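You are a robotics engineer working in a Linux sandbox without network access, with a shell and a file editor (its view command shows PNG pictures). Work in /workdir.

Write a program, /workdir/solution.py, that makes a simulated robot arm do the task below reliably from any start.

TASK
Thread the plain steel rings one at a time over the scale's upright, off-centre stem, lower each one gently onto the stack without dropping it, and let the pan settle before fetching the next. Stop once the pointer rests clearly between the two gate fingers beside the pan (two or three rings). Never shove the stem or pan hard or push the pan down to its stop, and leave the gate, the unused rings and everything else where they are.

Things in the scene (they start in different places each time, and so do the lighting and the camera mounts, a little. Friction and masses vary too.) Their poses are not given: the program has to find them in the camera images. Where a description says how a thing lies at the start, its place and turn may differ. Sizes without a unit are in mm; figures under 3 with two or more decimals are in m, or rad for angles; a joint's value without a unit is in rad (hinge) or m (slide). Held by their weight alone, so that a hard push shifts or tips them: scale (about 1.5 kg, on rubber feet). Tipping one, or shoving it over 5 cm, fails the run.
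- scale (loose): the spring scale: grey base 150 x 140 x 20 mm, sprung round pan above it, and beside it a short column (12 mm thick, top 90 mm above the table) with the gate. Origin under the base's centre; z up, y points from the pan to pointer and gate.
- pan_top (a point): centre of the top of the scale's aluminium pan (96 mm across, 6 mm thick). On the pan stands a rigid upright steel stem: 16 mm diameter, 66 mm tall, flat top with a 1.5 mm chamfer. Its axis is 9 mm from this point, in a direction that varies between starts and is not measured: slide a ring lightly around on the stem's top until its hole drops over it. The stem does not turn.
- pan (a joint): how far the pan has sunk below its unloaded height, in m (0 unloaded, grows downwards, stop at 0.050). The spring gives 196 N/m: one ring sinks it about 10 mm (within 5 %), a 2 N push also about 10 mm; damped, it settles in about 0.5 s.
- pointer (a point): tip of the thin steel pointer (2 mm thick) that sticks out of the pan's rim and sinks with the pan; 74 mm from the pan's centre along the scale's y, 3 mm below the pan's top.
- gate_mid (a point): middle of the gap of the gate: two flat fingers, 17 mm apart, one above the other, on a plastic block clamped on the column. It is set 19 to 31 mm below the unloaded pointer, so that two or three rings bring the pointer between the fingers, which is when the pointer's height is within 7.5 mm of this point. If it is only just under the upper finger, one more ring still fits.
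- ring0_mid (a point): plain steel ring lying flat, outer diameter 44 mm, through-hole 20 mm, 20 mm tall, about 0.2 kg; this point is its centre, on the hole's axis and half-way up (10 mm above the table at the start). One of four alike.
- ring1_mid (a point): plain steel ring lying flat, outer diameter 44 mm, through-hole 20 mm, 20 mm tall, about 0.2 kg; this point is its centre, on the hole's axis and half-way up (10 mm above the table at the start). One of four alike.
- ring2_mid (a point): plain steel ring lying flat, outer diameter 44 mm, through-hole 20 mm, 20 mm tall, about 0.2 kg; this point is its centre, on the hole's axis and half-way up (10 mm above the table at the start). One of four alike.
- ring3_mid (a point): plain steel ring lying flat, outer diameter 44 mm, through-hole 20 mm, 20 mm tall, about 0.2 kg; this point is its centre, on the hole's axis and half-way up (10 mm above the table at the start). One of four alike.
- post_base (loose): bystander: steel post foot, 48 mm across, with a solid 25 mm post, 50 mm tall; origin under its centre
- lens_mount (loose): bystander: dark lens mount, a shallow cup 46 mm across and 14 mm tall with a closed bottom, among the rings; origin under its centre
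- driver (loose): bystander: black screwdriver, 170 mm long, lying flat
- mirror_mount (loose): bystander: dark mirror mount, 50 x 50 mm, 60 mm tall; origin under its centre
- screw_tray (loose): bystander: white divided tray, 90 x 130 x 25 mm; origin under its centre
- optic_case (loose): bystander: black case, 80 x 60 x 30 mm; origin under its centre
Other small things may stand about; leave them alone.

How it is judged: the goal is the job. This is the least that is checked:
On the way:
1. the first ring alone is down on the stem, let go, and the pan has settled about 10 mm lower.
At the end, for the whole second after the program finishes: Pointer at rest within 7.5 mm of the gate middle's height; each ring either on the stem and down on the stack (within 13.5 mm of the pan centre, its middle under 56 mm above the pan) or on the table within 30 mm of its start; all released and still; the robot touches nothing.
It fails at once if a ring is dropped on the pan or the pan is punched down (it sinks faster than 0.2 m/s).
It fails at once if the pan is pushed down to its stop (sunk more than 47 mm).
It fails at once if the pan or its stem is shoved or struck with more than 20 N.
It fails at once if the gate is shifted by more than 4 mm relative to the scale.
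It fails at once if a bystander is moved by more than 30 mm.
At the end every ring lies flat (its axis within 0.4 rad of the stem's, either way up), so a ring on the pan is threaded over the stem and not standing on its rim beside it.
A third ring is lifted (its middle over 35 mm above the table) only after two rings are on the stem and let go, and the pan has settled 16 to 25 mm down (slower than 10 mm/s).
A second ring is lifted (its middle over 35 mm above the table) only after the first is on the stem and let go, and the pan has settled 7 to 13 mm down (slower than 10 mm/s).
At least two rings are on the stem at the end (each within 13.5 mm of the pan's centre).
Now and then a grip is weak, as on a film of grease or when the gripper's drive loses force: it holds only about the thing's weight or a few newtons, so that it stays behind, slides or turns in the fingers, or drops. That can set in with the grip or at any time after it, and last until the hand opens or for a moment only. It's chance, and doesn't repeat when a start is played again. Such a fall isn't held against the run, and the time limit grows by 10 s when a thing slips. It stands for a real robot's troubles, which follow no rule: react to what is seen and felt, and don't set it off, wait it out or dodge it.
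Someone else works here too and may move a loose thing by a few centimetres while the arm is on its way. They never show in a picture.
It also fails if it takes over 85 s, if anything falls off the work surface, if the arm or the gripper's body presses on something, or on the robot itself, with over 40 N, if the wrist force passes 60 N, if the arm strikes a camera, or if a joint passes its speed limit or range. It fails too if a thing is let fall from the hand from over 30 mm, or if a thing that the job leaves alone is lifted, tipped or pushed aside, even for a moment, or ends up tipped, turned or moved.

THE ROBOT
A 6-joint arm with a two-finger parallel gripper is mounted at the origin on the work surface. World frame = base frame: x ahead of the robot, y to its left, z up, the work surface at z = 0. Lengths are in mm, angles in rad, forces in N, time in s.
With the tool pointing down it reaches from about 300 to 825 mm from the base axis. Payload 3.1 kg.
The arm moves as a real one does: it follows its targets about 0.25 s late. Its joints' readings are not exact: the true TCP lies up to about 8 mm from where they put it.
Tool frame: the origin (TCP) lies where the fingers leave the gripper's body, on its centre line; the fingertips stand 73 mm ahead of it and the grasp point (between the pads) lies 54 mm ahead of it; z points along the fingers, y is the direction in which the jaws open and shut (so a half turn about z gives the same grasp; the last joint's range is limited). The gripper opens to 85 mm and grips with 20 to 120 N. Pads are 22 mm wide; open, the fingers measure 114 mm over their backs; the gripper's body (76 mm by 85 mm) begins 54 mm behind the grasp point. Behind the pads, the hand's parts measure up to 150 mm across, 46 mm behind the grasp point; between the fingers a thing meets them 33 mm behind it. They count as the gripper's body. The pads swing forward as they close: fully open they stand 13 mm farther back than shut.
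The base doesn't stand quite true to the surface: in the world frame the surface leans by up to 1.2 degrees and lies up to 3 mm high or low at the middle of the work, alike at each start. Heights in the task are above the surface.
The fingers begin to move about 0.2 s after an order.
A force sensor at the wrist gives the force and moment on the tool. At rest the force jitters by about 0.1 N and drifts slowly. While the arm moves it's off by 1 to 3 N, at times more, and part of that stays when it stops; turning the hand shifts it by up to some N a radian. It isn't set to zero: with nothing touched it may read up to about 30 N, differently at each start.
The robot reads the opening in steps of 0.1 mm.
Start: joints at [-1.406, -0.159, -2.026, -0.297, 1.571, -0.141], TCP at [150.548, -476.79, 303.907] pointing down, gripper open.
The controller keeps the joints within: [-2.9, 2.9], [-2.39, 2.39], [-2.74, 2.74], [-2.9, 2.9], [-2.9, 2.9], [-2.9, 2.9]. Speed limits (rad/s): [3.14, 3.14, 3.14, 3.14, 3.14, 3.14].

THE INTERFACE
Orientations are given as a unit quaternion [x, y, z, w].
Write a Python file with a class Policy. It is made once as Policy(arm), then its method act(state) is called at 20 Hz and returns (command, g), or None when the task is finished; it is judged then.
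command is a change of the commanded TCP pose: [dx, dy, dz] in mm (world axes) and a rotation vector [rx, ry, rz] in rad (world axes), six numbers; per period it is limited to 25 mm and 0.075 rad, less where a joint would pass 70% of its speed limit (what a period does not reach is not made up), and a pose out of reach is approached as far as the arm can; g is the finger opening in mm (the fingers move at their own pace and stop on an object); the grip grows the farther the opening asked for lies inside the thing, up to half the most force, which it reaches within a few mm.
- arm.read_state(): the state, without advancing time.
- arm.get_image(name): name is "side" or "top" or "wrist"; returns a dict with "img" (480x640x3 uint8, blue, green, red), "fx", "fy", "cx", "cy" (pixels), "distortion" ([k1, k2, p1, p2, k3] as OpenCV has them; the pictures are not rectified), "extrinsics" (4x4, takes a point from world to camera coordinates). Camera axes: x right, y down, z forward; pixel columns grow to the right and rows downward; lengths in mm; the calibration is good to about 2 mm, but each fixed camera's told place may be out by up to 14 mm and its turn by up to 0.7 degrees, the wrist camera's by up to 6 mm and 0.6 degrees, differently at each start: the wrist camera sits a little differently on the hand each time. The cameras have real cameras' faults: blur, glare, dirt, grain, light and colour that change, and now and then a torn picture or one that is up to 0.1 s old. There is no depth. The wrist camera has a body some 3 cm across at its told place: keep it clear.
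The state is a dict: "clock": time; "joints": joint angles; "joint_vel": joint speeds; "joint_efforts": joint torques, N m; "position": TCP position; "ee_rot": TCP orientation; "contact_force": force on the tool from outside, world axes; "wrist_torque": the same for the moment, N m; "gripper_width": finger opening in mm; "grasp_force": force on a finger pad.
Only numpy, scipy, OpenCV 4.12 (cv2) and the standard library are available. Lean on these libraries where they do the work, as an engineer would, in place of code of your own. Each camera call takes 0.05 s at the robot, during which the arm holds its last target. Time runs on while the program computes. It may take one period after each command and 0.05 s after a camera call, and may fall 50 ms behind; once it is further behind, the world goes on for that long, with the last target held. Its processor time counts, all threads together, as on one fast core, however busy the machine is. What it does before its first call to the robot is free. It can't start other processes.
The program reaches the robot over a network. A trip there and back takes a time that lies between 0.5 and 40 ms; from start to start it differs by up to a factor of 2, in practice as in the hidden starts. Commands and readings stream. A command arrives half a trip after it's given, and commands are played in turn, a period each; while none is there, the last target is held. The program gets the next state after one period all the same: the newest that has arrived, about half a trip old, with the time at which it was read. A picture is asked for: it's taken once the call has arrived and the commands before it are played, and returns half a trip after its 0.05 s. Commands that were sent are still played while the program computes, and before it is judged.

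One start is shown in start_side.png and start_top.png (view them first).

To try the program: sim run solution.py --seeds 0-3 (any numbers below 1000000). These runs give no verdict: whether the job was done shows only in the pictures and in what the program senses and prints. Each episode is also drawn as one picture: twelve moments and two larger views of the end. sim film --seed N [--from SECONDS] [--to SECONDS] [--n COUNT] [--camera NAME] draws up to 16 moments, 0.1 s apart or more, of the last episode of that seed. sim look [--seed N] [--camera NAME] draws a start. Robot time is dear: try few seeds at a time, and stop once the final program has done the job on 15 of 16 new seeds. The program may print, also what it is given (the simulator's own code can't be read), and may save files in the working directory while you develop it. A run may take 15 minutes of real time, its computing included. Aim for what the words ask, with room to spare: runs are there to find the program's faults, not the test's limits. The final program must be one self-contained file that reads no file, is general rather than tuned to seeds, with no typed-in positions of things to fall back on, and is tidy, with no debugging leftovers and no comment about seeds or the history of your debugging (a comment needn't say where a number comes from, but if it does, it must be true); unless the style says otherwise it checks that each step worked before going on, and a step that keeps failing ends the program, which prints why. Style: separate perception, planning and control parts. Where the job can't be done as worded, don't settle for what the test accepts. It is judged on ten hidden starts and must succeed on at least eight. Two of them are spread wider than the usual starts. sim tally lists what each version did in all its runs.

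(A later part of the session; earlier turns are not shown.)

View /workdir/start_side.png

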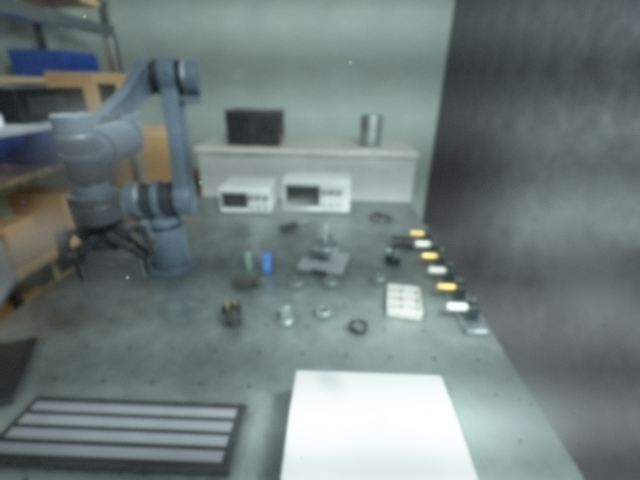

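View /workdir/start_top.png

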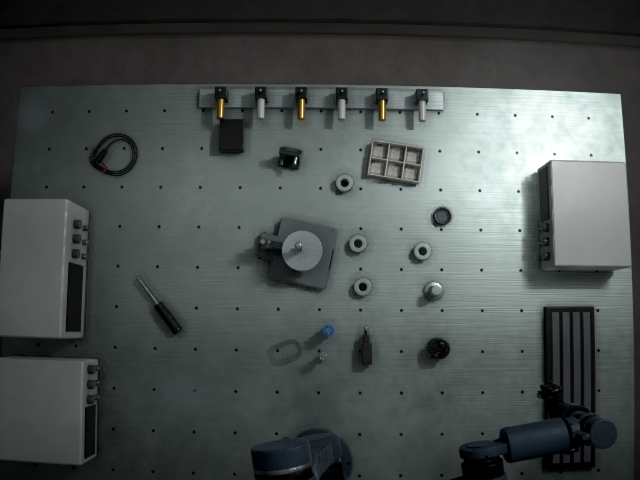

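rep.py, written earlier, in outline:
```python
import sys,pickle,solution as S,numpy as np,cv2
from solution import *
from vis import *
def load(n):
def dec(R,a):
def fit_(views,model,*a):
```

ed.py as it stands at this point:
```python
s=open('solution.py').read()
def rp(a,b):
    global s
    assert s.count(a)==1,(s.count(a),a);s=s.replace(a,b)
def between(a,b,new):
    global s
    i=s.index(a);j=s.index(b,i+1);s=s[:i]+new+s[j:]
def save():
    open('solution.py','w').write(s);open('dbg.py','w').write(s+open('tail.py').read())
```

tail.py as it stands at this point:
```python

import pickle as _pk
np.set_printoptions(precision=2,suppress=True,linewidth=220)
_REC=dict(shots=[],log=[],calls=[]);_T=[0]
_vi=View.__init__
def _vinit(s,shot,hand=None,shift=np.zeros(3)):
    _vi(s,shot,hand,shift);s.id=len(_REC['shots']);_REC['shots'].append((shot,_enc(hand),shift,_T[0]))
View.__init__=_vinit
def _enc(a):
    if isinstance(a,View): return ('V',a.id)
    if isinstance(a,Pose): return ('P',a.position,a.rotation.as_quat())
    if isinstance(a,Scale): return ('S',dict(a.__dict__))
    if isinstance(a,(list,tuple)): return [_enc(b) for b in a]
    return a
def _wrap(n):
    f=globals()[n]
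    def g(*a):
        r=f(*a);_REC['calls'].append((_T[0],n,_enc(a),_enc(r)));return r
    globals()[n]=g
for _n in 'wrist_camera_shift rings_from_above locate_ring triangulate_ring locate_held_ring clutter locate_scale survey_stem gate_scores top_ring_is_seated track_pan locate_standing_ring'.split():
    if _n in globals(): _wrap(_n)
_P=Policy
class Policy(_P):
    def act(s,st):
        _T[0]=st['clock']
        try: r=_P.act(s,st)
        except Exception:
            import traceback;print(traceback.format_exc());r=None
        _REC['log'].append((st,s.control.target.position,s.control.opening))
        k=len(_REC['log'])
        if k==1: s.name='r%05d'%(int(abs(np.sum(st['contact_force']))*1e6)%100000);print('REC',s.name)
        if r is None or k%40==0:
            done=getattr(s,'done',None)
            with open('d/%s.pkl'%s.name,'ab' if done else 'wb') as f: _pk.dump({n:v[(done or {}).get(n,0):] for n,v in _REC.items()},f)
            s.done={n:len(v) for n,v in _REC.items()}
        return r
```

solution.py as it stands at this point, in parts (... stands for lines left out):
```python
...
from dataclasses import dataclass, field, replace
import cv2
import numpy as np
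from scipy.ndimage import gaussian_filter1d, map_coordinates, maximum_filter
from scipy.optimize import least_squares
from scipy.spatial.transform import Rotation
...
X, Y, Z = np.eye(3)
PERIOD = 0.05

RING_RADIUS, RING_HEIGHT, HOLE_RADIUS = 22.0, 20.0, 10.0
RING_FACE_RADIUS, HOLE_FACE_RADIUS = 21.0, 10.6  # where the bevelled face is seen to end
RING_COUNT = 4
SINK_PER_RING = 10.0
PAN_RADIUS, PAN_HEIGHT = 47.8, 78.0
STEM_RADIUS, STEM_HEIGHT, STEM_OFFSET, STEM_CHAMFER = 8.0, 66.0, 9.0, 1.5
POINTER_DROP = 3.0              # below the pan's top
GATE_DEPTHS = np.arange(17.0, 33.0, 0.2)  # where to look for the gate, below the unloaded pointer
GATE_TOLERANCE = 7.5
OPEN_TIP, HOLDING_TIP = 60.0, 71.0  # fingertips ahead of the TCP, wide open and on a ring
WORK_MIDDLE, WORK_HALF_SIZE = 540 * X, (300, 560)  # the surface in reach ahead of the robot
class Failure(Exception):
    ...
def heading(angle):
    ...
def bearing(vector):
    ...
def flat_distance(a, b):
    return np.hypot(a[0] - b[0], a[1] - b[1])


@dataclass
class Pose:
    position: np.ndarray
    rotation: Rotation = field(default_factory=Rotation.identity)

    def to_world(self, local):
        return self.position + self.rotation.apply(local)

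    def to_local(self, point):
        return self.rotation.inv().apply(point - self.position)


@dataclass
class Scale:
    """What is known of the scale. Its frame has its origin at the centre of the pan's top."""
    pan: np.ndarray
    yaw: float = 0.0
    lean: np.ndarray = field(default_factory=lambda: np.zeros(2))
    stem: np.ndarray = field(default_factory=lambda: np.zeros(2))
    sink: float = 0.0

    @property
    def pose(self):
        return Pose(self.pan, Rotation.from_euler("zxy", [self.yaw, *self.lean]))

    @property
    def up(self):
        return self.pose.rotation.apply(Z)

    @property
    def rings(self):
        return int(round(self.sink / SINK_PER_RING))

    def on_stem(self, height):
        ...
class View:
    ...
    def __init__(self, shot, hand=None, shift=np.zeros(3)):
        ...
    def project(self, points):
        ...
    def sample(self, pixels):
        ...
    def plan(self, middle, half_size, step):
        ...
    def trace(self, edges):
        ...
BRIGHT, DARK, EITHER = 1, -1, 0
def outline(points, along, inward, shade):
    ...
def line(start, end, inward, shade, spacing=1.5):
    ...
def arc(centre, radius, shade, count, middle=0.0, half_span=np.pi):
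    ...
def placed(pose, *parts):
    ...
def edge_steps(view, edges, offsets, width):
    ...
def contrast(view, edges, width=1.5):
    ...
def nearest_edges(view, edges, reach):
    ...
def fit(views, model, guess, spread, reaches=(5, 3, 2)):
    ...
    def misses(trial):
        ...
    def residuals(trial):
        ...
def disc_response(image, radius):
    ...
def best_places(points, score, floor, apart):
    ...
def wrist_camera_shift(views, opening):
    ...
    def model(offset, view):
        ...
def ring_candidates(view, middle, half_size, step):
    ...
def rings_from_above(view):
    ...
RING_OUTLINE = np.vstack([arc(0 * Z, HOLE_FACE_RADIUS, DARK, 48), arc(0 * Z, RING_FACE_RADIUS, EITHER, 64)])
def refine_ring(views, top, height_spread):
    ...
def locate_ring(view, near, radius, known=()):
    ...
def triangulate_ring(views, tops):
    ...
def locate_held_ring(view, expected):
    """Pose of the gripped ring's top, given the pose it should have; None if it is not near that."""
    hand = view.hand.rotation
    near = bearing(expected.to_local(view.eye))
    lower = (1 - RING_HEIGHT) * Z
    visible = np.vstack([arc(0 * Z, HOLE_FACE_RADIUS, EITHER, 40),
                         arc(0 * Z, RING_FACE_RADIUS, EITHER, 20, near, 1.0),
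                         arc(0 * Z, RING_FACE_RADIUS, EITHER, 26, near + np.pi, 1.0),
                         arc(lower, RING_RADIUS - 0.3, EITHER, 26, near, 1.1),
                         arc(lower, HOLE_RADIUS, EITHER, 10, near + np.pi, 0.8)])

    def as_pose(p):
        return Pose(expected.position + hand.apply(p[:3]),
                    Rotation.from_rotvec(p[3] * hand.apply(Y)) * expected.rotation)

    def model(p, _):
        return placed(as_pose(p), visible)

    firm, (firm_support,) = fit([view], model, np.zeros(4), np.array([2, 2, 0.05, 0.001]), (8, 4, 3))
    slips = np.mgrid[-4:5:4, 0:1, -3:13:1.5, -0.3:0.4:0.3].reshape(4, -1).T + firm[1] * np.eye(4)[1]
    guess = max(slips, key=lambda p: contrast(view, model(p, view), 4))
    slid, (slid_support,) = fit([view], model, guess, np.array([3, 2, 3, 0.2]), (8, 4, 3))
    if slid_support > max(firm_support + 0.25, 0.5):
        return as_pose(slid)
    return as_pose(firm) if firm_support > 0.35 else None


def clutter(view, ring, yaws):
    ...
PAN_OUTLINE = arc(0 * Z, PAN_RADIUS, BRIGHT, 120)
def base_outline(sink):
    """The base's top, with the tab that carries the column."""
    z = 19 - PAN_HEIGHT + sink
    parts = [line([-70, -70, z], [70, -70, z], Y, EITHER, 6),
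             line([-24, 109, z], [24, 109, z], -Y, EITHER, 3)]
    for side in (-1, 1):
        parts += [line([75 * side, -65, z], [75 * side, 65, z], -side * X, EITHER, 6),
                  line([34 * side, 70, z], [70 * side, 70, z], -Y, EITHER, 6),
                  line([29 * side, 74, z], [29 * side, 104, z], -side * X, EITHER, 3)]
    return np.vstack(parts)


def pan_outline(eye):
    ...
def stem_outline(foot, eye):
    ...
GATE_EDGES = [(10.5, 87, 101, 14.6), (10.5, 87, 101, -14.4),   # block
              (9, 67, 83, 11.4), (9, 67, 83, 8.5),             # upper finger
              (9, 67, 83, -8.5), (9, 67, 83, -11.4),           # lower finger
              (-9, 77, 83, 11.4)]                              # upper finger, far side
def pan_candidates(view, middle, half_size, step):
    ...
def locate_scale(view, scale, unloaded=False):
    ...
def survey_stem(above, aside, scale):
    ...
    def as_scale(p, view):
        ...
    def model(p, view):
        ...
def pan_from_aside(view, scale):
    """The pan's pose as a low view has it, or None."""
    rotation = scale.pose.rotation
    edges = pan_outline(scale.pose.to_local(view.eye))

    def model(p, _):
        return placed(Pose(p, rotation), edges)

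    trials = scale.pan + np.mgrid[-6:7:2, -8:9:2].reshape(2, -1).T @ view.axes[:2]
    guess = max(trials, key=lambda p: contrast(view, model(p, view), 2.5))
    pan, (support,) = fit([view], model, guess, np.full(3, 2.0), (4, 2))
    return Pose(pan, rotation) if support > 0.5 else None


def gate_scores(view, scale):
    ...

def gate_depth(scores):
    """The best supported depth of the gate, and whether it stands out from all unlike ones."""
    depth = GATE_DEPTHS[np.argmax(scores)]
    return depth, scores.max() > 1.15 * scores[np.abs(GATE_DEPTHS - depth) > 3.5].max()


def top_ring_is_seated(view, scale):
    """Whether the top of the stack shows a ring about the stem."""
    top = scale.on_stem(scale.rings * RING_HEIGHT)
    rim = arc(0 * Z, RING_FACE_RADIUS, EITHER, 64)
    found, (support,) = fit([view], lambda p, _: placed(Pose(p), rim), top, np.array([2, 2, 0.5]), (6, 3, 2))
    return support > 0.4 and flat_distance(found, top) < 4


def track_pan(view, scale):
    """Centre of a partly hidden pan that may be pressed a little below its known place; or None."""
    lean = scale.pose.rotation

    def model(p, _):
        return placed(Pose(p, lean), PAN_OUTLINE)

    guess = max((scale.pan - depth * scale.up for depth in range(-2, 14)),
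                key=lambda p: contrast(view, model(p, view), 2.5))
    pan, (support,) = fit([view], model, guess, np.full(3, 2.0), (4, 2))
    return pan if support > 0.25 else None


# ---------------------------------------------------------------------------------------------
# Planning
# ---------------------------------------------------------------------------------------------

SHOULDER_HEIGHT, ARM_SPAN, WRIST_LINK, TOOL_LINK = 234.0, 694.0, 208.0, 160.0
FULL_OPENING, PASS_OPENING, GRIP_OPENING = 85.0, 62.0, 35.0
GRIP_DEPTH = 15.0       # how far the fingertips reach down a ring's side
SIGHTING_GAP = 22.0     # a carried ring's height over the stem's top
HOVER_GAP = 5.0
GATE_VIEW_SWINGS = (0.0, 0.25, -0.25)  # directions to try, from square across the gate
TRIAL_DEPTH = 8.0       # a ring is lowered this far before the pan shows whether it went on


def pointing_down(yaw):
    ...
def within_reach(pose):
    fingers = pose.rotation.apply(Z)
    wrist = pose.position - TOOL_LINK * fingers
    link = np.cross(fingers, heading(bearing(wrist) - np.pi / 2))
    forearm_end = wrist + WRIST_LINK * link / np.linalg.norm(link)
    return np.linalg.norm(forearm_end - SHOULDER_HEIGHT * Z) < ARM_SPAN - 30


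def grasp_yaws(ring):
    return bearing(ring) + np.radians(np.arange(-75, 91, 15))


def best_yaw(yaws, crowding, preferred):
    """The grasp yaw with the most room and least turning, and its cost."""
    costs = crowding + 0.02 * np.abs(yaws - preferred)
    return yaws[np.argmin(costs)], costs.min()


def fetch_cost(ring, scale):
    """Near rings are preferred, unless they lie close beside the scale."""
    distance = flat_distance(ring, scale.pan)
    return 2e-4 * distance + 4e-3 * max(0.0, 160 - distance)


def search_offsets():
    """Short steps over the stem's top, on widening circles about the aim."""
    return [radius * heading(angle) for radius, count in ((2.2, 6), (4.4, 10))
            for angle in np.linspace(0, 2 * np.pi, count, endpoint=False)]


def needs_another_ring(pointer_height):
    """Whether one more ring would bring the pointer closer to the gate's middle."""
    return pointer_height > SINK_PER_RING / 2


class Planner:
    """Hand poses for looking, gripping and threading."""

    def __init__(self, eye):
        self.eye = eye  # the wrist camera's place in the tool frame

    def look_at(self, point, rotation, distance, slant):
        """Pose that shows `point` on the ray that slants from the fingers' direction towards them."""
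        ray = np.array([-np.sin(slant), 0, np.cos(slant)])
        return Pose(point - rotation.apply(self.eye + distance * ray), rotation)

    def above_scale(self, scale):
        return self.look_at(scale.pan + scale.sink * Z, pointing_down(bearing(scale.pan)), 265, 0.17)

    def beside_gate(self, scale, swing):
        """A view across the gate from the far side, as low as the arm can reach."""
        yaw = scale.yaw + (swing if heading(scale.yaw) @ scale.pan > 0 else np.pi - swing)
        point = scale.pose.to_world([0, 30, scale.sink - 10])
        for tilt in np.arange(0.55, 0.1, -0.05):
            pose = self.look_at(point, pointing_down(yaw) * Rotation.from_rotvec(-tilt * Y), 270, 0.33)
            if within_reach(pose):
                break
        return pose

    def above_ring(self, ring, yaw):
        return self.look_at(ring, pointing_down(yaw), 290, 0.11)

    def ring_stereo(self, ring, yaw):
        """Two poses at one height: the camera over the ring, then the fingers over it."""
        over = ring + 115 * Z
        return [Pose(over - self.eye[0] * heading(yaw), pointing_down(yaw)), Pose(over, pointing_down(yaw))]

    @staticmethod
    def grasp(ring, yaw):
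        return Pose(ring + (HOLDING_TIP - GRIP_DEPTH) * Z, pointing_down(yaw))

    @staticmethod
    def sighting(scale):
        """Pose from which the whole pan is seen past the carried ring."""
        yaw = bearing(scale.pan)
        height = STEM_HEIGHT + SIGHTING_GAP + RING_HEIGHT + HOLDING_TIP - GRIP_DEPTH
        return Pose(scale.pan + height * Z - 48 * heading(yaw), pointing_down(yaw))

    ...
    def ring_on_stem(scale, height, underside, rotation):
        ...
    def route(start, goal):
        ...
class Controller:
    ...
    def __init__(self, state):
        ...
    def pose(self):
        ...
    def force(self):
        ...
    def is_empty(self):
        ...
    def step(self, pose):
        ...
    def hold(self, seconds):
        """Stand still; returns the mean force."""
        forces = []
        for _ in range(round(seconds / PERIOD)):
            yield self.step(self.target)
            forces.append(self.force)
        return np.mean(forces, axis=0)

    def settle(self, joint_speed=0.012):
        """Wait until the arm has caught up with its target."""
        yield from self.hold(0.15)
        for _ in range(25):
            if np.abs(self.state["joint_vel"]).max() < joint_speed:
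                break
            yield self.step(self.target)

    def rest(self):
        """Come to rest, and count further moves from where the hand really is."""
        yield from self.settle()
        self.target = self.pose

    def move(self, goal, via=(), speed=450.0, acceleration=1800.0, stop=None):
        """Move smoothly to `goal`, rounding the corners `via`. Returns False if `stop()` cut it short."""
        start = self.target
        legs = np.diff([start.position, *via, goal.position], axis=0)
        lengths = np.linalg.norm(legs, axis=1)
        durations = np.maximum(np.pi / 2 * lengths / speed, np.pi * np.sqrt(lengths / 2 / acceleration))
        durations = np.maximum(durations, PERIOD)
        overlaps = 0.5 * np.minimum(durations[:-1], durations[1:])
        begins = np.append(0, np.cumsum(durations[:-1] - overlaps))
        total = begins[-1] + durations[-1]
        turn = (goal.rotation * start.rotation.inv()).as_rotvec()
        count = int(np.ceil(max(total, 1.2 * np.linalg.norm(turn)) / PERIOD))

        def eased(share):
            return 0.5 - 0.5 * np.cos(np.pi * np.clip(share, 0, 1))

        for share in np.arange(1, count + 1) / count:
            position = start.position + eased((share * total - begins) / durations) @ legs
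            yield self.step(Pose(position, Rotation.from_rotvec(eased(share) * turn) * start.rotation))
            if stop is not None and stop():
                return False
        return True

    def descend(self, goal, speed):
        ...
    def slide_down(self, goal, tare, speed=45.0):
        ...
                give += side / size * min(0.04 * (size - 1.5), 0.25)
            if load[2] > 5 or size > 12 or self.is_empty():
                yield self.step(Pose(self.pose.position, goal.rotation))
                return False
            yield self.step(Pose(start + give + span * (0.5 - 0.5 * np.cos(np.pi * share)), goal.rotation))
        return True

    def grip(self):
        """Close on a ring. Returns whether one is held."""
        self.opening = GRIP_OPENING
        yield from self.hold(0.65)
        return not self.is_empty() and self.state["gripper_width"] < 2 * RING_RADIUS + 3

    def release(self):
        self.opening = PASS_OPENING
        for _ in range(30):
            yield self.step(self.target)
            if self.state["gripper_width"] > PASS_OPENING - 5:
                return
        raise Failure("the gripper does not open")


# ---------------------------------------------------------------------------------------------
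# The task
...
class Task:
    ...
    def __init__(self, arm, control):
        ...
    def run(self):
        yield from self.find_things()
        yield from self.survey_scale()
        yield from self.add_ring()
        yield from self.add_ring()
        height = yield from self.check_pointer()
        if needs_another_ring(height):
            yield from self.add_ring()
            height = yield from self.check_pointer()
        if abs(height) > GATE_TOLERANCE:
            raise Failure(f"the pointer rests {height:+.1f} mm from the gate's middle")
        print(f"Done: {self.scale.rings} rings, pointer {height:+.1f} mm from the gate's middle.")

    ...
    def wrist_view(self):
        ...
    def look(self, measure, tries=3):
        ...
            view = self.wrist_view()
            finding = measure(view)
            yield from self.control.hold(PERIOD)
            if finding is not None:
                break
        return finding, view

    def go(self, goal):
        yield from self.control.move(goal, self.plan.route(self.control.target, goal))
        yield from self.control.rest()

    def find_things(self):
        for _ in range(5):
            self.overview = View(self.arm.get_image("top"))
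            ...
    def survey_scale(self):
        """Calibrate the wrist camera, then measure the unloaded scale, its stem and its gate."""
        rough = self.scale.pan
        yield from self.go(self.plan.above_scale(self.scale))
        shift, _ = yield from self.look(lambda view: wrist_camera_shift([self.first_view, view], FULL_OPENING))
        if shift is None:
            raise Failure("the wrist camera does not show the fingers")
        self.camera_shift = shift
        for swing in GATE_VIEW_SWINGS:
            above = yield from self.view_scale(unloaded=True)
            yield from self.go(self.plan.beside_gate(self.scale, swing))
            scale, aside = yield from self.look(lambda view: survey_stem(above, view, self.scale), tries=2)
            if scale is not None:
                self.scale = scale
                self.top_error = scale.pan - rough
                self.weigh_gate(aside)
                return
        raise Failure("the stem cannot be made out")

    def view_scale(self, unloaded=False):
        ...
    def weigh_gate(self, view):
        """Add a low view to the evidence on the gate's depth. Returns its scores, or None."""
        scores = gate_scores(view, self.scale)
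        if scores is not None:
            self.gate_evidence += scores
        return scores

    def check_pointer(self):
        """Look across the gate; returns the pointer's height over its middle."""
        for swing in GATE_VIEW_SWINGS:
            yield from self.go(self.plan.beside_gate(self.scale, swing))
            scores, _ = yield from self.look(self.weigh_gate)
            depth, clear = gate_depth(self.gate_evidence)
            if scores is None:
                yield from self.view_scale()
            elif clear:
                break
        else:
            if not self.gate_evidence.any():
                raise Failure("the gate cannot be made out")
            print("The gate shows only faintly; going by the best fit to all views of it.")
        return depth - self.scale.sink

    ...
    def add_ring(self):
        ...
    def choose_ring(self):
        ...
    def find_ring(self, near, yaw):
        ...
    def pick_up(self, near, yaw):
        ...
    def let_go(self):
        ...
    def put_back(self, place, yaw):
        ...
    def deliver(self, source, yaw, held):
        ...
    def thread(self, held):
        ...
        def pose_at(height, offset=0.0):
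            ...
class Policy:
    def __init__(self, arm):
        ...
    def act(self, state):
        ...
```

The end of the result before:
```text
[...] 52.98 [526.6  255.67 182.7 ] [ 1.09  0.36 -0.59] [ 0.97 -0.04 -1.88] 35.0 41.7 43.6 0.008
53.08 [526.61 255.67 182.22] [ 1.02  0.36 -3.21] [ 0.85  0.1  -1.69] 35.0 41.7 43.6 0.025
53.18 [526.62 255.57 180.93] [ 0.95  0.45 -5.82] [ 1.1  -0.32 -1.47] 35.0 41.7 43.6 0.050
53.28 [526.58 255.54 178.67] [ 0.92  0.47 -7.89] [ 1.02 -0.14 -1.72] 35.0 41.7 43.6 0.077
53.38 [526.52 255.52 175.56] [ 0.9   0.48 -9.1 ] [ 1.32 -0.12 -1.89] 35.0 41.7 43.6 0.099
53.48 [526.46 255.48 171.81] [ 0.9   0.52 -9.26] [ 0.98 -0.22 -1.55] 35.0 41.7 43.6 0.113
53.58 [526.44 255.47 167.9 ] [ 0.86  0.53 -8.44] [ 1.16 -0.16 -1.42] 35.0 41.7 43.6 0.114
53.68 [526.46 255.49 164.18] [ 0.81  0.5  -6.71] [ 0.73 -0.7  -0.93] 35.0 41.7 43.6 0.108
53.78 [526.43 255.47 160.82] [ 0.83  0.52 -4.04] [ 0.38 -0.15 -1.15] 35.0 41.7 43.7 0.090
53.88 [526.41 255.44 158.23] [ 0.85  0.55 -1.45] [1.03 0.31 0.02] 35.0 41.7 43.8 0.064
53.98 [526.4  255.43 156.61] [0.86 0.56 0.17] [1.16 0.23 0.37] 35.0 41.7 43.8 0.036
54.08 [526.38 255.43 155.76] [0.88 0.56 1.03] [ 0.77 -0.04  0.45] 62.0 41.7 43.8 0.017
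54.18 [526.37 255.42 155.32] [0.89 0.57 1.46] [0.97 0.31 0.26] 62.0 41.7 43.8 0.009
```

```bash
cd /workdir; cat > tr.py <<'E'
from rep import *
for nm in sys.argv[1].split(','):
    R=load(nm);off=np.zeros(3);prev=None;o=[];L=[]
    for st,p,g in R['log']:
        if prev is not None and np.allclose(p,st['position'],atol=1e-9): off+=prev-p;o.append('%.0f%s'%(st['clock'],np.round(-off-[.9,-1.05,1.8],1)))
        prev=p;L.append((st['clock'],st['position']-p-off-[.9,-1.05,1.8],st['joint_vel']*10))
    print(nm,*o)
for l in L:
    if 45.2<l[0]<47.2 and int(l[0]*20)%2: print('%.2f'%l[0],*l[1:])
E
python3 tr.py r14169,r12318,r31181,r44046
```

```text
r14169 4[ 0.2 -0.   0.8] 6[ 0.3 -0.9  0.3] 9[0.3 0.1 0.8] 10[-0.4 -0.4 -0.1] 14[-0.7 -0.5 -1.6] 16[0.5 0.2 0.9] 22[ 0.3  0.2 -0.4] 26[0.2 0.  0.3] 27[-0.4 -0.  -0. ] 31[-0.4 -0.4 -0.4] 33[0.6 0.2 1. ] 38[ 0.3  0.1 -0.3] 40[ 0.2 -1.1  0.5] 44[ 0.2 -0.   0.5] 45[ 0.3  1.5 -0.1] 50[-0.  -1.  -0.3] 51[1.1 0.6 2.1] 56[ 0.8 -0.8 -0.3] 58[ 0.2 -1.   0.4]
r12318 4[0.2 0.  0.8] 6[-1.  -1.9  0.2] 9[-1.1 -0.5  1. ] 10[-1.8 -0.8 -0.1] 14[-1.5 -1.4 -1.3] 15[-0.8 -0.3  1.3] 21[-1.  -0.1 -0.3] 24[-1.2 -0.6  0.4] 26[-1.8 -0.7 -0. ] 30[-1.7 -1.1 -0.3] 31[-0.1 -0.1  2.6] 36[-0.9 -0.4 -0.2] 38[-2.2  0.1  0.4] 39[-1.3 -1.5 -0.2] 41[-1.1 -0.7  1.8] 44[-1.4 -0.6  1. ] 45[-2.2 -0.8 -0.1] 49[-2.  -1.2 -0.3] 51[-0.8 -0.2  2. ] 55[-1.2 -0.4 -0.1] 57[-2.6  0.   0.4] 58[-1.6 -1.8 -0.3] 60[-1.5 -0.5  1.8]
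r31181 3[ 0.2 -0.1  0.8] 5[-6.4 -1.7  0.8] 9[-6.1 -1.2  1.2] 10[-7.  -1.1  0.4] 14[-6.9  0.4  0.4] 16[-5.7 -0.9  1.9] 22[-6.  -0.9  0.4] 25[-6.2 -0.6  1.1] 26[-6.4 -1.3  0.3] 30[-6.5 -1.1  0. ] 32[-5.6 -0.7  2.4] 37[-6.  -0.3  0.4] 39[-12.5  -2.2   1.4]
r44046 4[ 0.2 -0.1  0.8] 5[-2.2  0.2  0.3] 9[-1.8 -0.3  1. ] 10[-2.5 -0.3  0.1] 14[-2.5 -0.6 -0.3] 16[-1.5 -0.1  1.2] 22[-1.7  0.1 -0.2] 26[-1.9 -0.2  0.7] 27[-2.2 -0.1  0.1] 32[-2.4 -0.9 -0.2] 34[-0.9  0.   2.4] 39[-1.7 -0.1 -0.1] 41[-4.  -1.   0.3] 45[-3.7 -0.3  1. ] 46[-5.8 -3.2  0.2] 51[-4.  -0.5  1.1] 52[-4.5 -1.   0.2] 57[-3.8 -0.3  1.1] 58[-4.5 -1.1  0.2] 63[-4.6 -0.5 -0.3] 65[-3.1 -0.1  2.1] 69[-3.6 -0.1 -0. ] 71[-5.9 -1.2  0.5] 73[-4.3  0.7  0.4] 75[-10.5  -0.8   0.9]
45.26 [-17.91  -4.    -1.14] [ 1.49  1.49  2.47  1.11 -0.    1.22]
45.36 [-9.67  0.56 -0.93] [1.1  0.73 1.42 0.63 0.   0.65]
45.46 [-4.69  3.77 -0.44] [ 0.03  0.38  0.76  0.31 -1.99  0.34]
45.56 [-4.43  1.49 -0.15] [-0.23  0.17  0.36  0.17 -0.01  0.16]
45.66 [-4.71 -0.33  0.03] [-0.19  0.08  0.18  0.09 -0.18  0.08]
45.76 [-5.15 -1.75  0.12] [-0.16  0.04  0.09  0.05 -0.12  0.04]
45.86 [-5.59 -2.82  0.16] [-0.13  0.01  0.04  0.02 -0.08  0.02]
46.06 [-5.24 -2.26  1.54] [ 0.19  0.    0.    0.01 -0.04  0.  ]
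46.16 [-4.97 -1.58  5.31] [0.14 0.06 0.01 0.   0.01 0.01]
46.26 [-5.12 -1.15 10.19] [ 0.08  0.32 -0.    0.    0.    0.01]
46.36 [-5.39 -1.01 14.95] [ 0.07  0.7   0.   -0.94  0.    0.  ]
46.46 [-4.87 -1.58 20.2 ] [ 0.08  1.07 -0.01 -1.32 -0.    0.01]
46.56 [-4.41 -2.03 23.38] [ 0.08  1.38  0.   -1.61  0.    0.02]
46.66 [-3.9  -2.38 24.45] [ 0.09  1.6   0.   -1.75 -0.01  0.02]
46.76 [-3.81 -2.27 22.69] [ 0.09  1.7  -0.25 -1.72 -0.    0.02]
46.86 [-4.22 -1.59 17.91] [ 0.09  1.58 -0.16 -1.62  0.    0.02]
46.96 [-4.22 -1.09 12.15] [ 0.07  1.31 -0.07 -1.33  0.    0.01]
47.06 [-4.17 -0.72  6.75] [ 0.04  0.91 -0.03 -0.92 -0.06  0.01]
47.16 [-4.1  -0.52  3.49] [ 0.03  0.49 -0.01 -0.54 -0.01  0.01]
```

```bash
cd /workdir; python3 - <<'E'
from ed import *
between("    def settle(","    def move(",'''    def settle(self, joint_speed=0.016):
        """Wait until the joints have all but stopped."""
        yield from self.hold(0.1)
        calm = 0
        for _ in range(25):
            calm = calm + 1 if np.abs(self.state["joint_vel"]).max() < joint_speed else 0
            if calm == 2:
                break
            yield self.step(self.target)

    def rest(self):
        """Come to rest at the target. An offset that stays is motion the arm dropped: count from here."""
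        yield from self.settle()
        for _ in range(12):
            error = self.pose.position - self.target.position
            if np.hypot(*error[:2]) < 0.6 and abs(error[2]) < 1.5:
                return
            yield self.step(self.target)
        self.target = self.pose

''')
between("    def grip(","    def release(",'''    def grip(self):
        """Close on a ring, and once more if the grip feels weak. Returns whether one is held."""
        for last_try in (False, False, True):
            self.opening = GRIP_OPENING
            yield from self.hold(0.65)
            if self.is_empty() or self.state["gripper_width"] > 2 * RING_RADIUS + 3:
                return False
            if self.state["grasp_force"] > FIRM_GRIP or last_try:
                return True
            yield from self.release()

'''.replace("and once more if","and anew if"))
rp("GRIP_DEPTH = 15.0 ","FIRM_GRIP = 35.0        # least pad force of a sound grip\nGRIP_DEPTH = 15.0 ")
rp("SIGHTING_GAP = 22.0     #","CARRY_GAP = 20.0        #")
rp("overlaps = 0.5 *","overlaps = 0.4 *")
rp("return Pose(pan, rotation) if support > 0.5 else None","return Pose(pan, rotation) if support > 0.35 else None")
rp('''    if slid_support > max(firm_support + 0.25, 0.5):
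''','''    if slid_support > max(firm_support + 0.1, 0.55) and (abs(slid[2]) > 3.5 or abs(slid[3]) > 0.08):
''')
rp("firm_support > 0.35","firm_support > 0.45")
rp("-0.3:0.4:0.3]","-0.3:0.4:0.15]")
rp('''def grasp_yaws(ring):
    return bearing(ring) + np.radians(np.arange(-75, 91, 15))
''','''# The hand as upright cylinders in the tool frame: x, y, z of the lower end, radius.
HAND_PARTS = np.array([(0, 36, 71, 13), (0, -36, 71, 13),    # pads
                       (0, 40, 34, 22), (0, -40, 34, 22),    # links
                       (0, 56, 10, 20), (0, -56, 10, 20),    # knuckles
                       (0, 0, 0, 43), (68, -5, -50, 24)], float)  # body, camera


def clearance(pose, scale):
    """Least sideways gap between a hand that points down and the scale's pan, stem and gate."""
    obstacles = [(scale.pan, PAN_RADIUS), (scale.on_stem(STEM_HEIGHT), STEM_RADIUS),
                 (scale.on_stem(scale.rings * RING_HEIGHT), RING_RADIUS),
                 (scale.pose.to_world([0, 84, COLUMN_HEIGHT - PAN_HEIGHT + scale.sink]), 22)]
    return min((flat_distance(end, top) - radius - size
                for end, radius in zip(pose.to_world(HAND_PARTS[:, :3]), HAND_PARTS[:, 3])
                for top, size in obstacles if end[2] < top[2] + 2), default=np.inf)


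def grasp_pose(ring, yaw):
    return Pose(ring + (HOLDING_TIP - GRIP_DEPTH) * Z, pointing_down(yaw))


def grasp_yaws(ring):
    return bearing(ring) + np.radians(np.arange(-90, 91, 15))
''')
between("def best_yaw","def fetch_cost",'''def best_yaw(ring, crowding, scale, preferred):
    """Of grasp_yaws(ring), the one with the most room and least turning, and its cost."""
    yaws = grasp_yaws(ring)
    gaps = np.array([clearance(grasp_pose(ring, yaw), scale) for yaw in yaws])
    costs = crowding + 0.02 * np.abs(yaws - preferred) + 0.05 * np.maximum(0, 15 - gaps)
    return yaws[np.argmin(costs)], costs.min()


''')
rp("PAN_RADIUS, PAN_HEIGHT = 47.8, 78.0","PAN_RADIUS, PAN_HEIGHT, BASE_HEIGHT, COLUMN_HEIGHT = 47.8, 78.0, 20.0, 90.0")
rp("z = 19 - PAN_HEIGHT","z = BASE_HEIGHT - 1 - PAN_HEIGHT")
between("    def ring_stereo","    @staticmethod\n    def ring_on_stem",'''    def ring_stereo(self, ring, yaw, scale):
        """Two poses at one height, clear of the scale: the camera over the ring, then the fingers."""
        rotation = pointing_down(yaw)
        for height in range(130, 250, 20):
            places = [ring + height * Z - back * heading(yaw) for back in (self.eye[0], 0)]
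            if min(clearance(Pose(place - 10 * Z, rotation), scale) for place in places) > 35:
                break
        return [Pose(place, rotation) for place in places]

    @staticmethod
    def over_stem(scale, back=0.0):
        """Pose that carries a ring just above the stem, or `back` from there to show more of the pan."""
        yaw = bearing(scale.pan)
        height = STEM_HEIGHT + CARRY_GAP + RING_HEIGHT + HOLDING_TIP - GRIP_DEPTH
        return Pose(scale.on_stem(height) - back * heading(yaw), pointing_down(yaw))

''')
# the number of rings is counted by the task; the sink is measured
rp('''    @property
    def rings(self):
        return int(round(self.sink / SINK_PER_RING))
''','''    @property
    def load(self):
        """The weight on the pan, in rings."""
        return int(round(self.sink / SINK_PER_RING))
''')
rp("    sink: float = 0.0\n","    sink: float = 0.0\n    rings: int = 0  # on the stem\n")
between("def top_ring_is_seated","def track_pan",'''def top_ring_is_seated(view, scale):
    """Whether a ring lies about the stem at the height that the pan's load implies."""
    top = scale.on_stem(scale.load * RING_HEIGHT)
    rim = arc(0 * Z, RING_FACE_RADIUS, EITHER, 64)
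    found, (support,) = fit([view], lambda p, _: placed(Pose(p), rim), top, np.array([2, 2, 0.1]), (6, 3, 2))
    return support > 0.45 and flat_distance(found, top) < 4.5


def ring_beside_stem(view, scale):
    """Top of a ring that lies on the pan without being threaded, or None."""
    stem = scale.on_stem(RING_HEIGHT)
    ring = locate_ring(view, stem, 75, [stem])
    return ring if ring is not None and flat_distance(ring, scale.pan) < PAN_RADIUS else None


''')
rp('''        height = yield from self.check_pointer()
        if needs''','''        height = yield from self.check_pointer(GATE_VIEW_SWINGS)
        if needs''')
rp("height = yield from self.check_pointer()","height = yield from self.check_pointer(GATE_VIEW_SWINGS[:1])")
between("    def check_pointer","class Policy",'''    def check_pointer(self, swings):
        """Look across the gate until its depth is clear; returns the pointer's height over its middle."""
        in_sight = True
        for swing in swings:
            if not in_sight:
                yield from self.view_scale()
            yield from self.go(self.plan.beside_gate(self.scale, swing), STRETCH_SPEED)
            scores, _ = yield from self.look(self.weigh_gate)
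            in_sight = scores is not None
            depth, clear = gate_depth(self.gate_evidence)
            if in_sight and clear:
                break
        else:
            if not self.gate_evidence.any():
                raise Failure("the gate cannot be made out")
            print("The gate shows only faintly; going by the best fit to all views of it.")
        return depth - self.scale.sink

    # Fetching a ring

    def add_ring(self):
        """Put one more ring on the stack, staying with the same ring if it slips."""
        ring, yaw = yield from self.choose_ring()
        for _ in range(5):
            ring, held = yield from self.pick_up(ring, yaw)
            if held is not None:
                ring = yield from self.deliver(ring, yaw, held)
                if ring is None:
                    return
            print(f"Ring {self.scale.rings + 1} is not on the stem; fetching it again.")
            ring, yaw = yield from self.recover_ring(ring, yaw)
        raise Failure(f"ring {self.scale.rings + 1} could not be put on the stem")

    def choose_ring(self):
        """Go to the spare ring that is easiest to fetch: (its top, the yaw to grip it with)."""
        while self.spare_rings:
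            options = []
            for index, rough in enumerate(self.spare_rings):
                ring = rough + self.top_error
                crowding = clutter(self.overview, rough, grasp_yaws(ring))
                yaw, cost = best_yaw(ring, crowding, self.scale, bearing(self.scale.pan))
                options.append((cost + crowding.mean() + fetch_cost(ring, self.scale), index, yaw))
            _, index, yaw = min(options)
            found = yield from self.find_ring(self.spare_rings.pop(index) + self.top_error, yaw)
            if found is not None:
                return found
        raise Failure("no further ring is to be found")

    def recover_ring(self, near, yaw):
        """Find a ring again that was left or lost about `near`: (its top, the yaw to grip it with)."""
        found = yield from self.find_ring(near, yaw)
        if found is None:
            yield from self.go(self.home)
            known = self.spare_rings + [self.scale.pan - self.top_error]
            strays = [ring for ring in rings_from_above(View(self.arm.get_image("top")))
                      if all(flat_distance(ring, other) > 2 * RING_RADIUS for other in known)]
            if strays:
                found = yield from self.find_ring(strays[0] + self.top_error, bearing(strays[0]))
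        if found is None:
            raise Failure("the lost ring is nowhere to be seen lying flat")
        return found

    def find_ring(self, near, yaw):
        """Look for the ring about `near`: (its top, the yaw to grip it with), or None."""
        spares = [ring + self.top_error for ring in self.spare_rings]

        def on_table_or_base(view):
            ring = locate_ring(view, near, 150, spares)
            return ring if ring is not None else locate_ring(view, near + BASE_HEIGHT * Z, 150, spares)

        self.control.opening = FULL_OPENING
        goal = self.plan.above_ring(near, yaw)
        yield from self.control.move(goal, self.plan.route(self.control.target, goal))
        yield from self.control.settle(0.08)
        ring, view = yield from self.look(on_table_or_base)
        if ring is None:
            return None
        return ring, best_yaw(ring, clutter(view, ring, grasp_yaws(ring)), self.scale, yaw)[0]

    def pick_up(self, ring, yaw):
        """Measure the ring closely and grip it: (its top, its pose in the hand or None)."""
        control = self.control
        control.opening = PASS_OPENING
        views, tops = [], []
        for pose in self.plan.ring_stereo(ring, yaw, self.scale):
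            yield from self.go(pose)
            top, view = yield from self.look(lambda view: locate_ring(view, ring, 35))
            if top is None:
                return ring, None
            views.append(view)
            tops.append(top)
        top = triangulate_ring(views, tops)
        if top is None:
            return tops[-1], None
        if clearance(grasp_pose(top, yaw), self.scale) < 1:
            raise Failure("the ring lies too close to the scale to be gripped")
        if not (yield from control.descend(grasp_pose(top, yaw), 100)):
            return top, None
        if not (yield from control.grip()):
            yield from self.let_go()
            return top, None
        hand = control.pose
        return top, Pose(hand.to_local(top) * [1, 0, 1], hand.rotation.inv())

    def let_go(self):
        """Open the fingers and draw them straight up, clear of ring and stem."""
        yield from self.control.release()
        here = self.control.target
        yield from self.control.move(Pose(here.position + 80 * Z, here.rotation))

    def put_back(self, place, yaw):
        """Set a ring that cannot be threaded down where it came from, for a new grip."""
        control = self.control
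        grasp = grasp_pose(place, yaw)
        yield from self.go(Pose(grasp.position + 25 * Z, grasp.rotation))
        tare = control.force
        yield from control.move(grasp, speed=25, stop=lambda: control.force[2] - tare[2] > 4)
        yield from self.let_go()

    # Threading a ring

    def deliver(self, source, yaw, held):
        """Carry the gripped ring over and thread it. Returns None, or where to look for it again."""
        control = self.control
        for back in (0, 50):
            goal = self.plan.over_stem(self.scale, back)
            yield from control.move(goal, self.plan.route(control.target, goal), acceleration=1200,
                                    stop=control.is_empty)
            if control.is_empty() or (yield from self.thread(held)) or control.is_empty():
                break
        else:
            yield from self.put_back(source, yaw)
            return source
        below = np.append(control.target.position[:2], RING_HEIGHT + self.top_error[2])
        if flat_distance(below, self.scale.pan) > 120:
            return below
        yield from self.let_go()
        return (yield from self.check_stack(below))

    def check_stack(self, below):
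        """See where a ring that left the hand near the scale is. Returns None if it is on the stack."""
        for _ in range(2):
            view = yield from self.view_scale()
            scale = self.scale
            if scale.load == scale.rings:
                return below
            stray = ring_beside_stem(view, scale)
            if stray is not None:
                return stray
            if scale.load == scale.rings + 1 and top_ring_is_seated(view, scale):
                self.scale = replace(scale, rings=scale.load)
                return None
        raise Failure(f"the pan has sunk {scale.sink:.0f} mm, but ring {scale.rings + 1} is not seen on the stack")

    def thread(self, held):
        """Put the ring over the stem and lower it until the spring carries it. Returns whether it did."""
        control = self.control
        yield from control.settle()
        scale, view = yield from self.look(lambda view: locate_scale(view, self.scale))
        hand = view.hand
        expected = Pose(hand.to_world(held.position), hand.rotation * held.rotation)
        ring, _ = yield from self.look(lambda view: locate_held_ring(view, expected), tries=2)
        if scale is None or scale.load != scale.rings or ring is None or control.is_empty():
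            return False
        self.scale = scale
        underside = hand.to_local(ring.to_world(-RING_HEIGHT * Z))
        upright, _ = Rotation.align_vectors(Z, ring.rotation.apply(Z))

        def pose_at(height, offset=0.0):
            pose = self.plan.ring_on_stem(scale, height, underside, upright * hand.rotation)
            return Pose(pose.position + offset, pose.rotation)

        # Joints stick when they reverse, so the way down is begun well clear of the stem.
        yield from control.move(pose_at(STEM_HEIGHT + CARRY_GAP - 2))
        yield from control.move(pose_at(STEM_HEIGHT + HOVER_GAP), speed=80)
        yield from control.rest()
        free, _ = yield from self.look(lambda view: track_pan(view, scale))
        tare = yield from control.hold(0.1)
        if free is not None and flat_distance(free, scale.pan) < 3 and not control.is_empty():
            for offset in search_offsets():
                yield from control.move(pose_at(STEM_HEIGHT - TRIAL_DEPTH, offset), speed=30, acceleration=200,
                                        stop=control.is_empty)
                yield from control.settle()
                pan, _ = yield from self.look(lambda view: track_pan(view, scale))
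                if pan is None or control.is_empty() or np.linalg.norm(control.force - tare) > 10:
                    break
                if free[2] - pan[2] < 0.35 * TRIAL_DEPTH:
                    seat = pose_at(scale.rings * RING_HEIGHT - SINK_PER_RING, offset)
                    if (yield from control.slide_down(seat, tare)):
                        return True
                    break
        if not control.is_empty():
            yield from control.move(pose_at(STEM_HEIGHT + CARRY_GAP), speed=60)
        return False


''')
rp('''    """Short steps over the stem's top, on widening circles about the aim."""
    return [radius * heading(angle) for radius, count in ((2.2, 6), (4.4, 10))''','''    """The aim, then short steps over the stem's top on widening circles about it."""
    return [radius * heading(angle) for radius, count in ((0, 1), (2.2, 6), (4.4, 10))''')
rp('''    def go(self, goal):
        yield from self.control.move(goal, self.plan.route(self.control.target, goal))''','''    def go(self, goal, speed=TRAVEL_SPEED):
        yield from self.control.move(goal, self.plan.route(self.control.target, goal), speed)''')
rp("speed=450.0","speed=TRAVEL_SPEED")
rp("self.go(self.plan.beside_gate(self.scale, swing))","self.go(self.plan.beside_gate(self.scale, swing), STRETCH_SPEED)")
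rp("FULL_OPENING, PASS","TRAVEL_SPEED = 450.0\nSTRETCH_SPEED = 220.0   # with the arm stretched out the joints turn faster\nFULL_OPENING, PASS")
save()
E
sed -i 's/locate_standing_ring/ring_beside_stem/' tail.py; python3 -c "from ed import *;save()"
cat > t2.py <<'E'
from rep import *
for nm in 'r16871,r77379,r14169,r31181,r12318,r44046'.split(','):
    R=load(nm);k=0
    for t,n,a,r in R['calls']:
        if n=='top_ring_is_seated':
            v,s=dec(R,a);fits.clear();print(nm,'seat',top_ring_is_seated(v,s),top_ring_is_seated(v,replace(s,sink=s.sink+10)),[round(float(f[2][1][0]),2) for f in fits],ring_beside_stem(v,s))
        if n=='survey_stem':
            v=dec(R,a)[0];s=dec(R,r);fits.clear();print(nm,'empty',top_ring_is_seated(v,replace(s,sink=10)),fits[0][2][1])
        if n=='track_pan' and (k:=k+1)%2:
            v,s=dec(R,a);fits.clear();q=locate_scale(v,s);print('   hover',q and (q.pan-s.pan,round(q.yaw-s.yaw,3)),[round(float(f[2][1][0]),2) for f in fits],end=' ')
            fits.clear();q=locate_held_ring(v,Pose(v.hand.to_world(h)));print(q and v.hand.to_local(q.position)-h,[round(float(f[2][1][0]),2) for f in fits],end=' slid:')
            for dz,tl in((6,0),(10,0),(3,.2)):
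                q=locate_held_ring(v,Pose(v.hand.to_world(h-dz*Z),Rotation.from_rotvec(tl*v.hand.rotation.apply(Y))));print(q and v.hand.to_local(q.to_world(-20*Z))-h-20*Z,end='')
            print()
        if n=='locate_held_ring': h=dec(R,a)[0].hand.to_local(dec(R,r).position)
E
python3 t2.py
```

```text
r16871 empty False [np.float64(0.390625)]
   hover (array([-0.01, -0.53,  1.13]), np.float64(0.008)) [0.68, 0.69] [ 0.11  0.19 -0.01] [0.96, 0.97] slid:[ 0.24  0.15 -0.43][ 0.23  0.14 -0.41][ 0.27  0.13 -0.5 ]
r16871 seat True True [0.95, 0.69] None
   hover (array([ 0.04, -0.49,  1.09]), np.float64(0.008)) [0.69, 0.71] [ 0.22  0.19 -0.02] [0.89, 0.88] slid:[ 0.5   0.03 -1.01][ 0.52  0.04 -1.03][ 0.49  0.01 -1.  ]
r16871 seat True True [0.95, 0.55] None
r77379 empty False [np.float64(0.140625)]
   hover (array([-0.49, -0.28, -0.4 ]), np.float64(0.004)) [0.7, 0.73] [ 0.35 -0.29  0.01] [0.61, 0.8] slid:[-0.92 -0.29  1.42][-0.93 -0.28  1.45][-0.94 -0.28  1.47]
r77379 seat True True [0.95, 0.59] None
   hover (array([-0.55, -0.28, -0.29]), np.float64(-0.015)) [0.7, 0.55] [ 0.27 -0.22  0.02] [0.61, 0.8] slid:[-1.3  -0.31  2.4 ][-1.31 -0.31  2.41][-1.3  -0.34  2.39]
r77379 seat True True [0.88, 0.45] None
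   hover (array([-0.41, -0.26, -0.03]), np.float64(0.005)) [0.68, 0.62] [ 0.24 -0.1  -0.  ] [0.73, 0.78] slid:[-0.3  -0.04  0.12][-0.28 -0.05  0.12][ 3.45 -0.18 -3.79]
r77379 seat True True [0.91, 0.5] None
r14169 empty False [np.float64(0.3125)]
   hover (array([ 0.02, -0.39,  0.12]), np.float64(-0.002)) [0.78, 0.72] [0.07 0.08 0.01] [0.68, 0.75] slid:[-0.31  0.12  0.95][-0.33  0.13  0.97][-0.37  0.12  1.04]
r14169 seat True True [0.91, 0.73] None
   hover (array([-0.02, -0.38, -0.05]), np.float64(-0.011)) [0.8, 0.72] [0.08 0.12 0.01] [0.63, 0.75] slid:[-0.49  0.16  1.67][-0.52  0.17  1.72][-0.51  0.24  1.73]
r14169 seat True True [0.94, 0.62] None
   hover (array([ 0.16, -0.35, -0.1 ]), np.float64(-0.005)) [0.8, 0.73] [0.11 0.04 0.  ] [0.67, 0.66] slid:[ 0.11 -0.02  0.19][-0.06  0.15  0.76][ 3.63 -0.33 -3.38]
r14169 seat True True [0.98, 0.62] None
r31181 empty False [np.float64(0.390625)]
   hover (array([-0.25,  0.23,  0.46]), np.float64(-0.002)) [0.78, 0.66] [ 0.02 -0.01  0.01] [0.8, 0.84] slid:[-1.18  0.19  1.56][-1.19  0.19  1.58][-1.23  0.18  1.63]
r31181 seat True True [0.89, 0.61] None
   hover (array([-0.28,  0.19,  0.47]), np.float64(0.0)) [0.79, 0.67] [ 0.06  0.03 -0.02] [0.75, 0.82] slid:[ 0.36 -0.18 -1.13][ 0.59 -0.24 -1.48][ 0.29 -0.17 -1.03]
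r31181 seat True True [0.83, 0.52] None
r12318 empty False [np.float64(0.28125)]
   hover (array([-0.32, -0.36,  0.51]), np.float64(-0.003)) [0.82, 0.6] [ 0.05  0.02 -0.01] [0.73, 0.7] slid:[-0.39 -0.02  1.21][ 0.07 -0.06 -0.35][-0.3   0.02  1.08]
r12318 seat True True [0.89, 0.59] None
   hover (array([-0.23, -0.3 ,  0.65]), np.float64(-0.027)) [0.86, 0.66] [0.12 0.07 0.  ] [0.76, 0.8] slid:[-0.01  0.03  0.04][-0.03  0.05  0.1 ][-0.5   0.15  1.8 ]
r12318 seat True True [0.91, 0.64] None
   hover (array([-0.17, -0.35,  0.58]), np.float64(-0.025)) [0.74, 0.7] [ 0.25 -0.02  0.  ] [0.68, 0.69] slid:[ 0.2  -0.09  0.23][ 0.22 -0.06  0.17][ 0.18 -0.12  0.35]
r12318 seat True True [0.89, 0.55] None
r44046 empty False [np.float64(0.21875)]
   hover (array([-0.31, -0.57, -0.19]), np.float64(0.011)) [0.62, 0.52] [ 0.02 -0.04  0.02] [0.53, 0.76] slid:[-1.75 -0.16  2.28][-1.76 -0.15  2.28][-1.73 -0.1   2.22]
r44046 seat True True [0.91, 0.67] None
   hover (array([-0.23, -0.56, -0.19]), np.float64(0.016)) [0.7, 0.58] [0.58 0.29 0.01] [0.72, 0.71] slid:[-0.52  0.13  1.63][-0.54  0.12  1.67][-1.02  0.15  2.05]
r44046 seat True True [0.78, 0.47] None
   hover (array([-0.4 , -0.52, -0.01]), np.float64(0.002)) [0.63, 0.54] [ 0.71 -0.19  0.01] [0.66, 0.75] slid:[ 2.49 -0.37 -2.09][ 2.65 -0.42 -2.31][ 2.86 -0.46 -2.65]
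r44046 seat True True [0.94, 0.8] None
```

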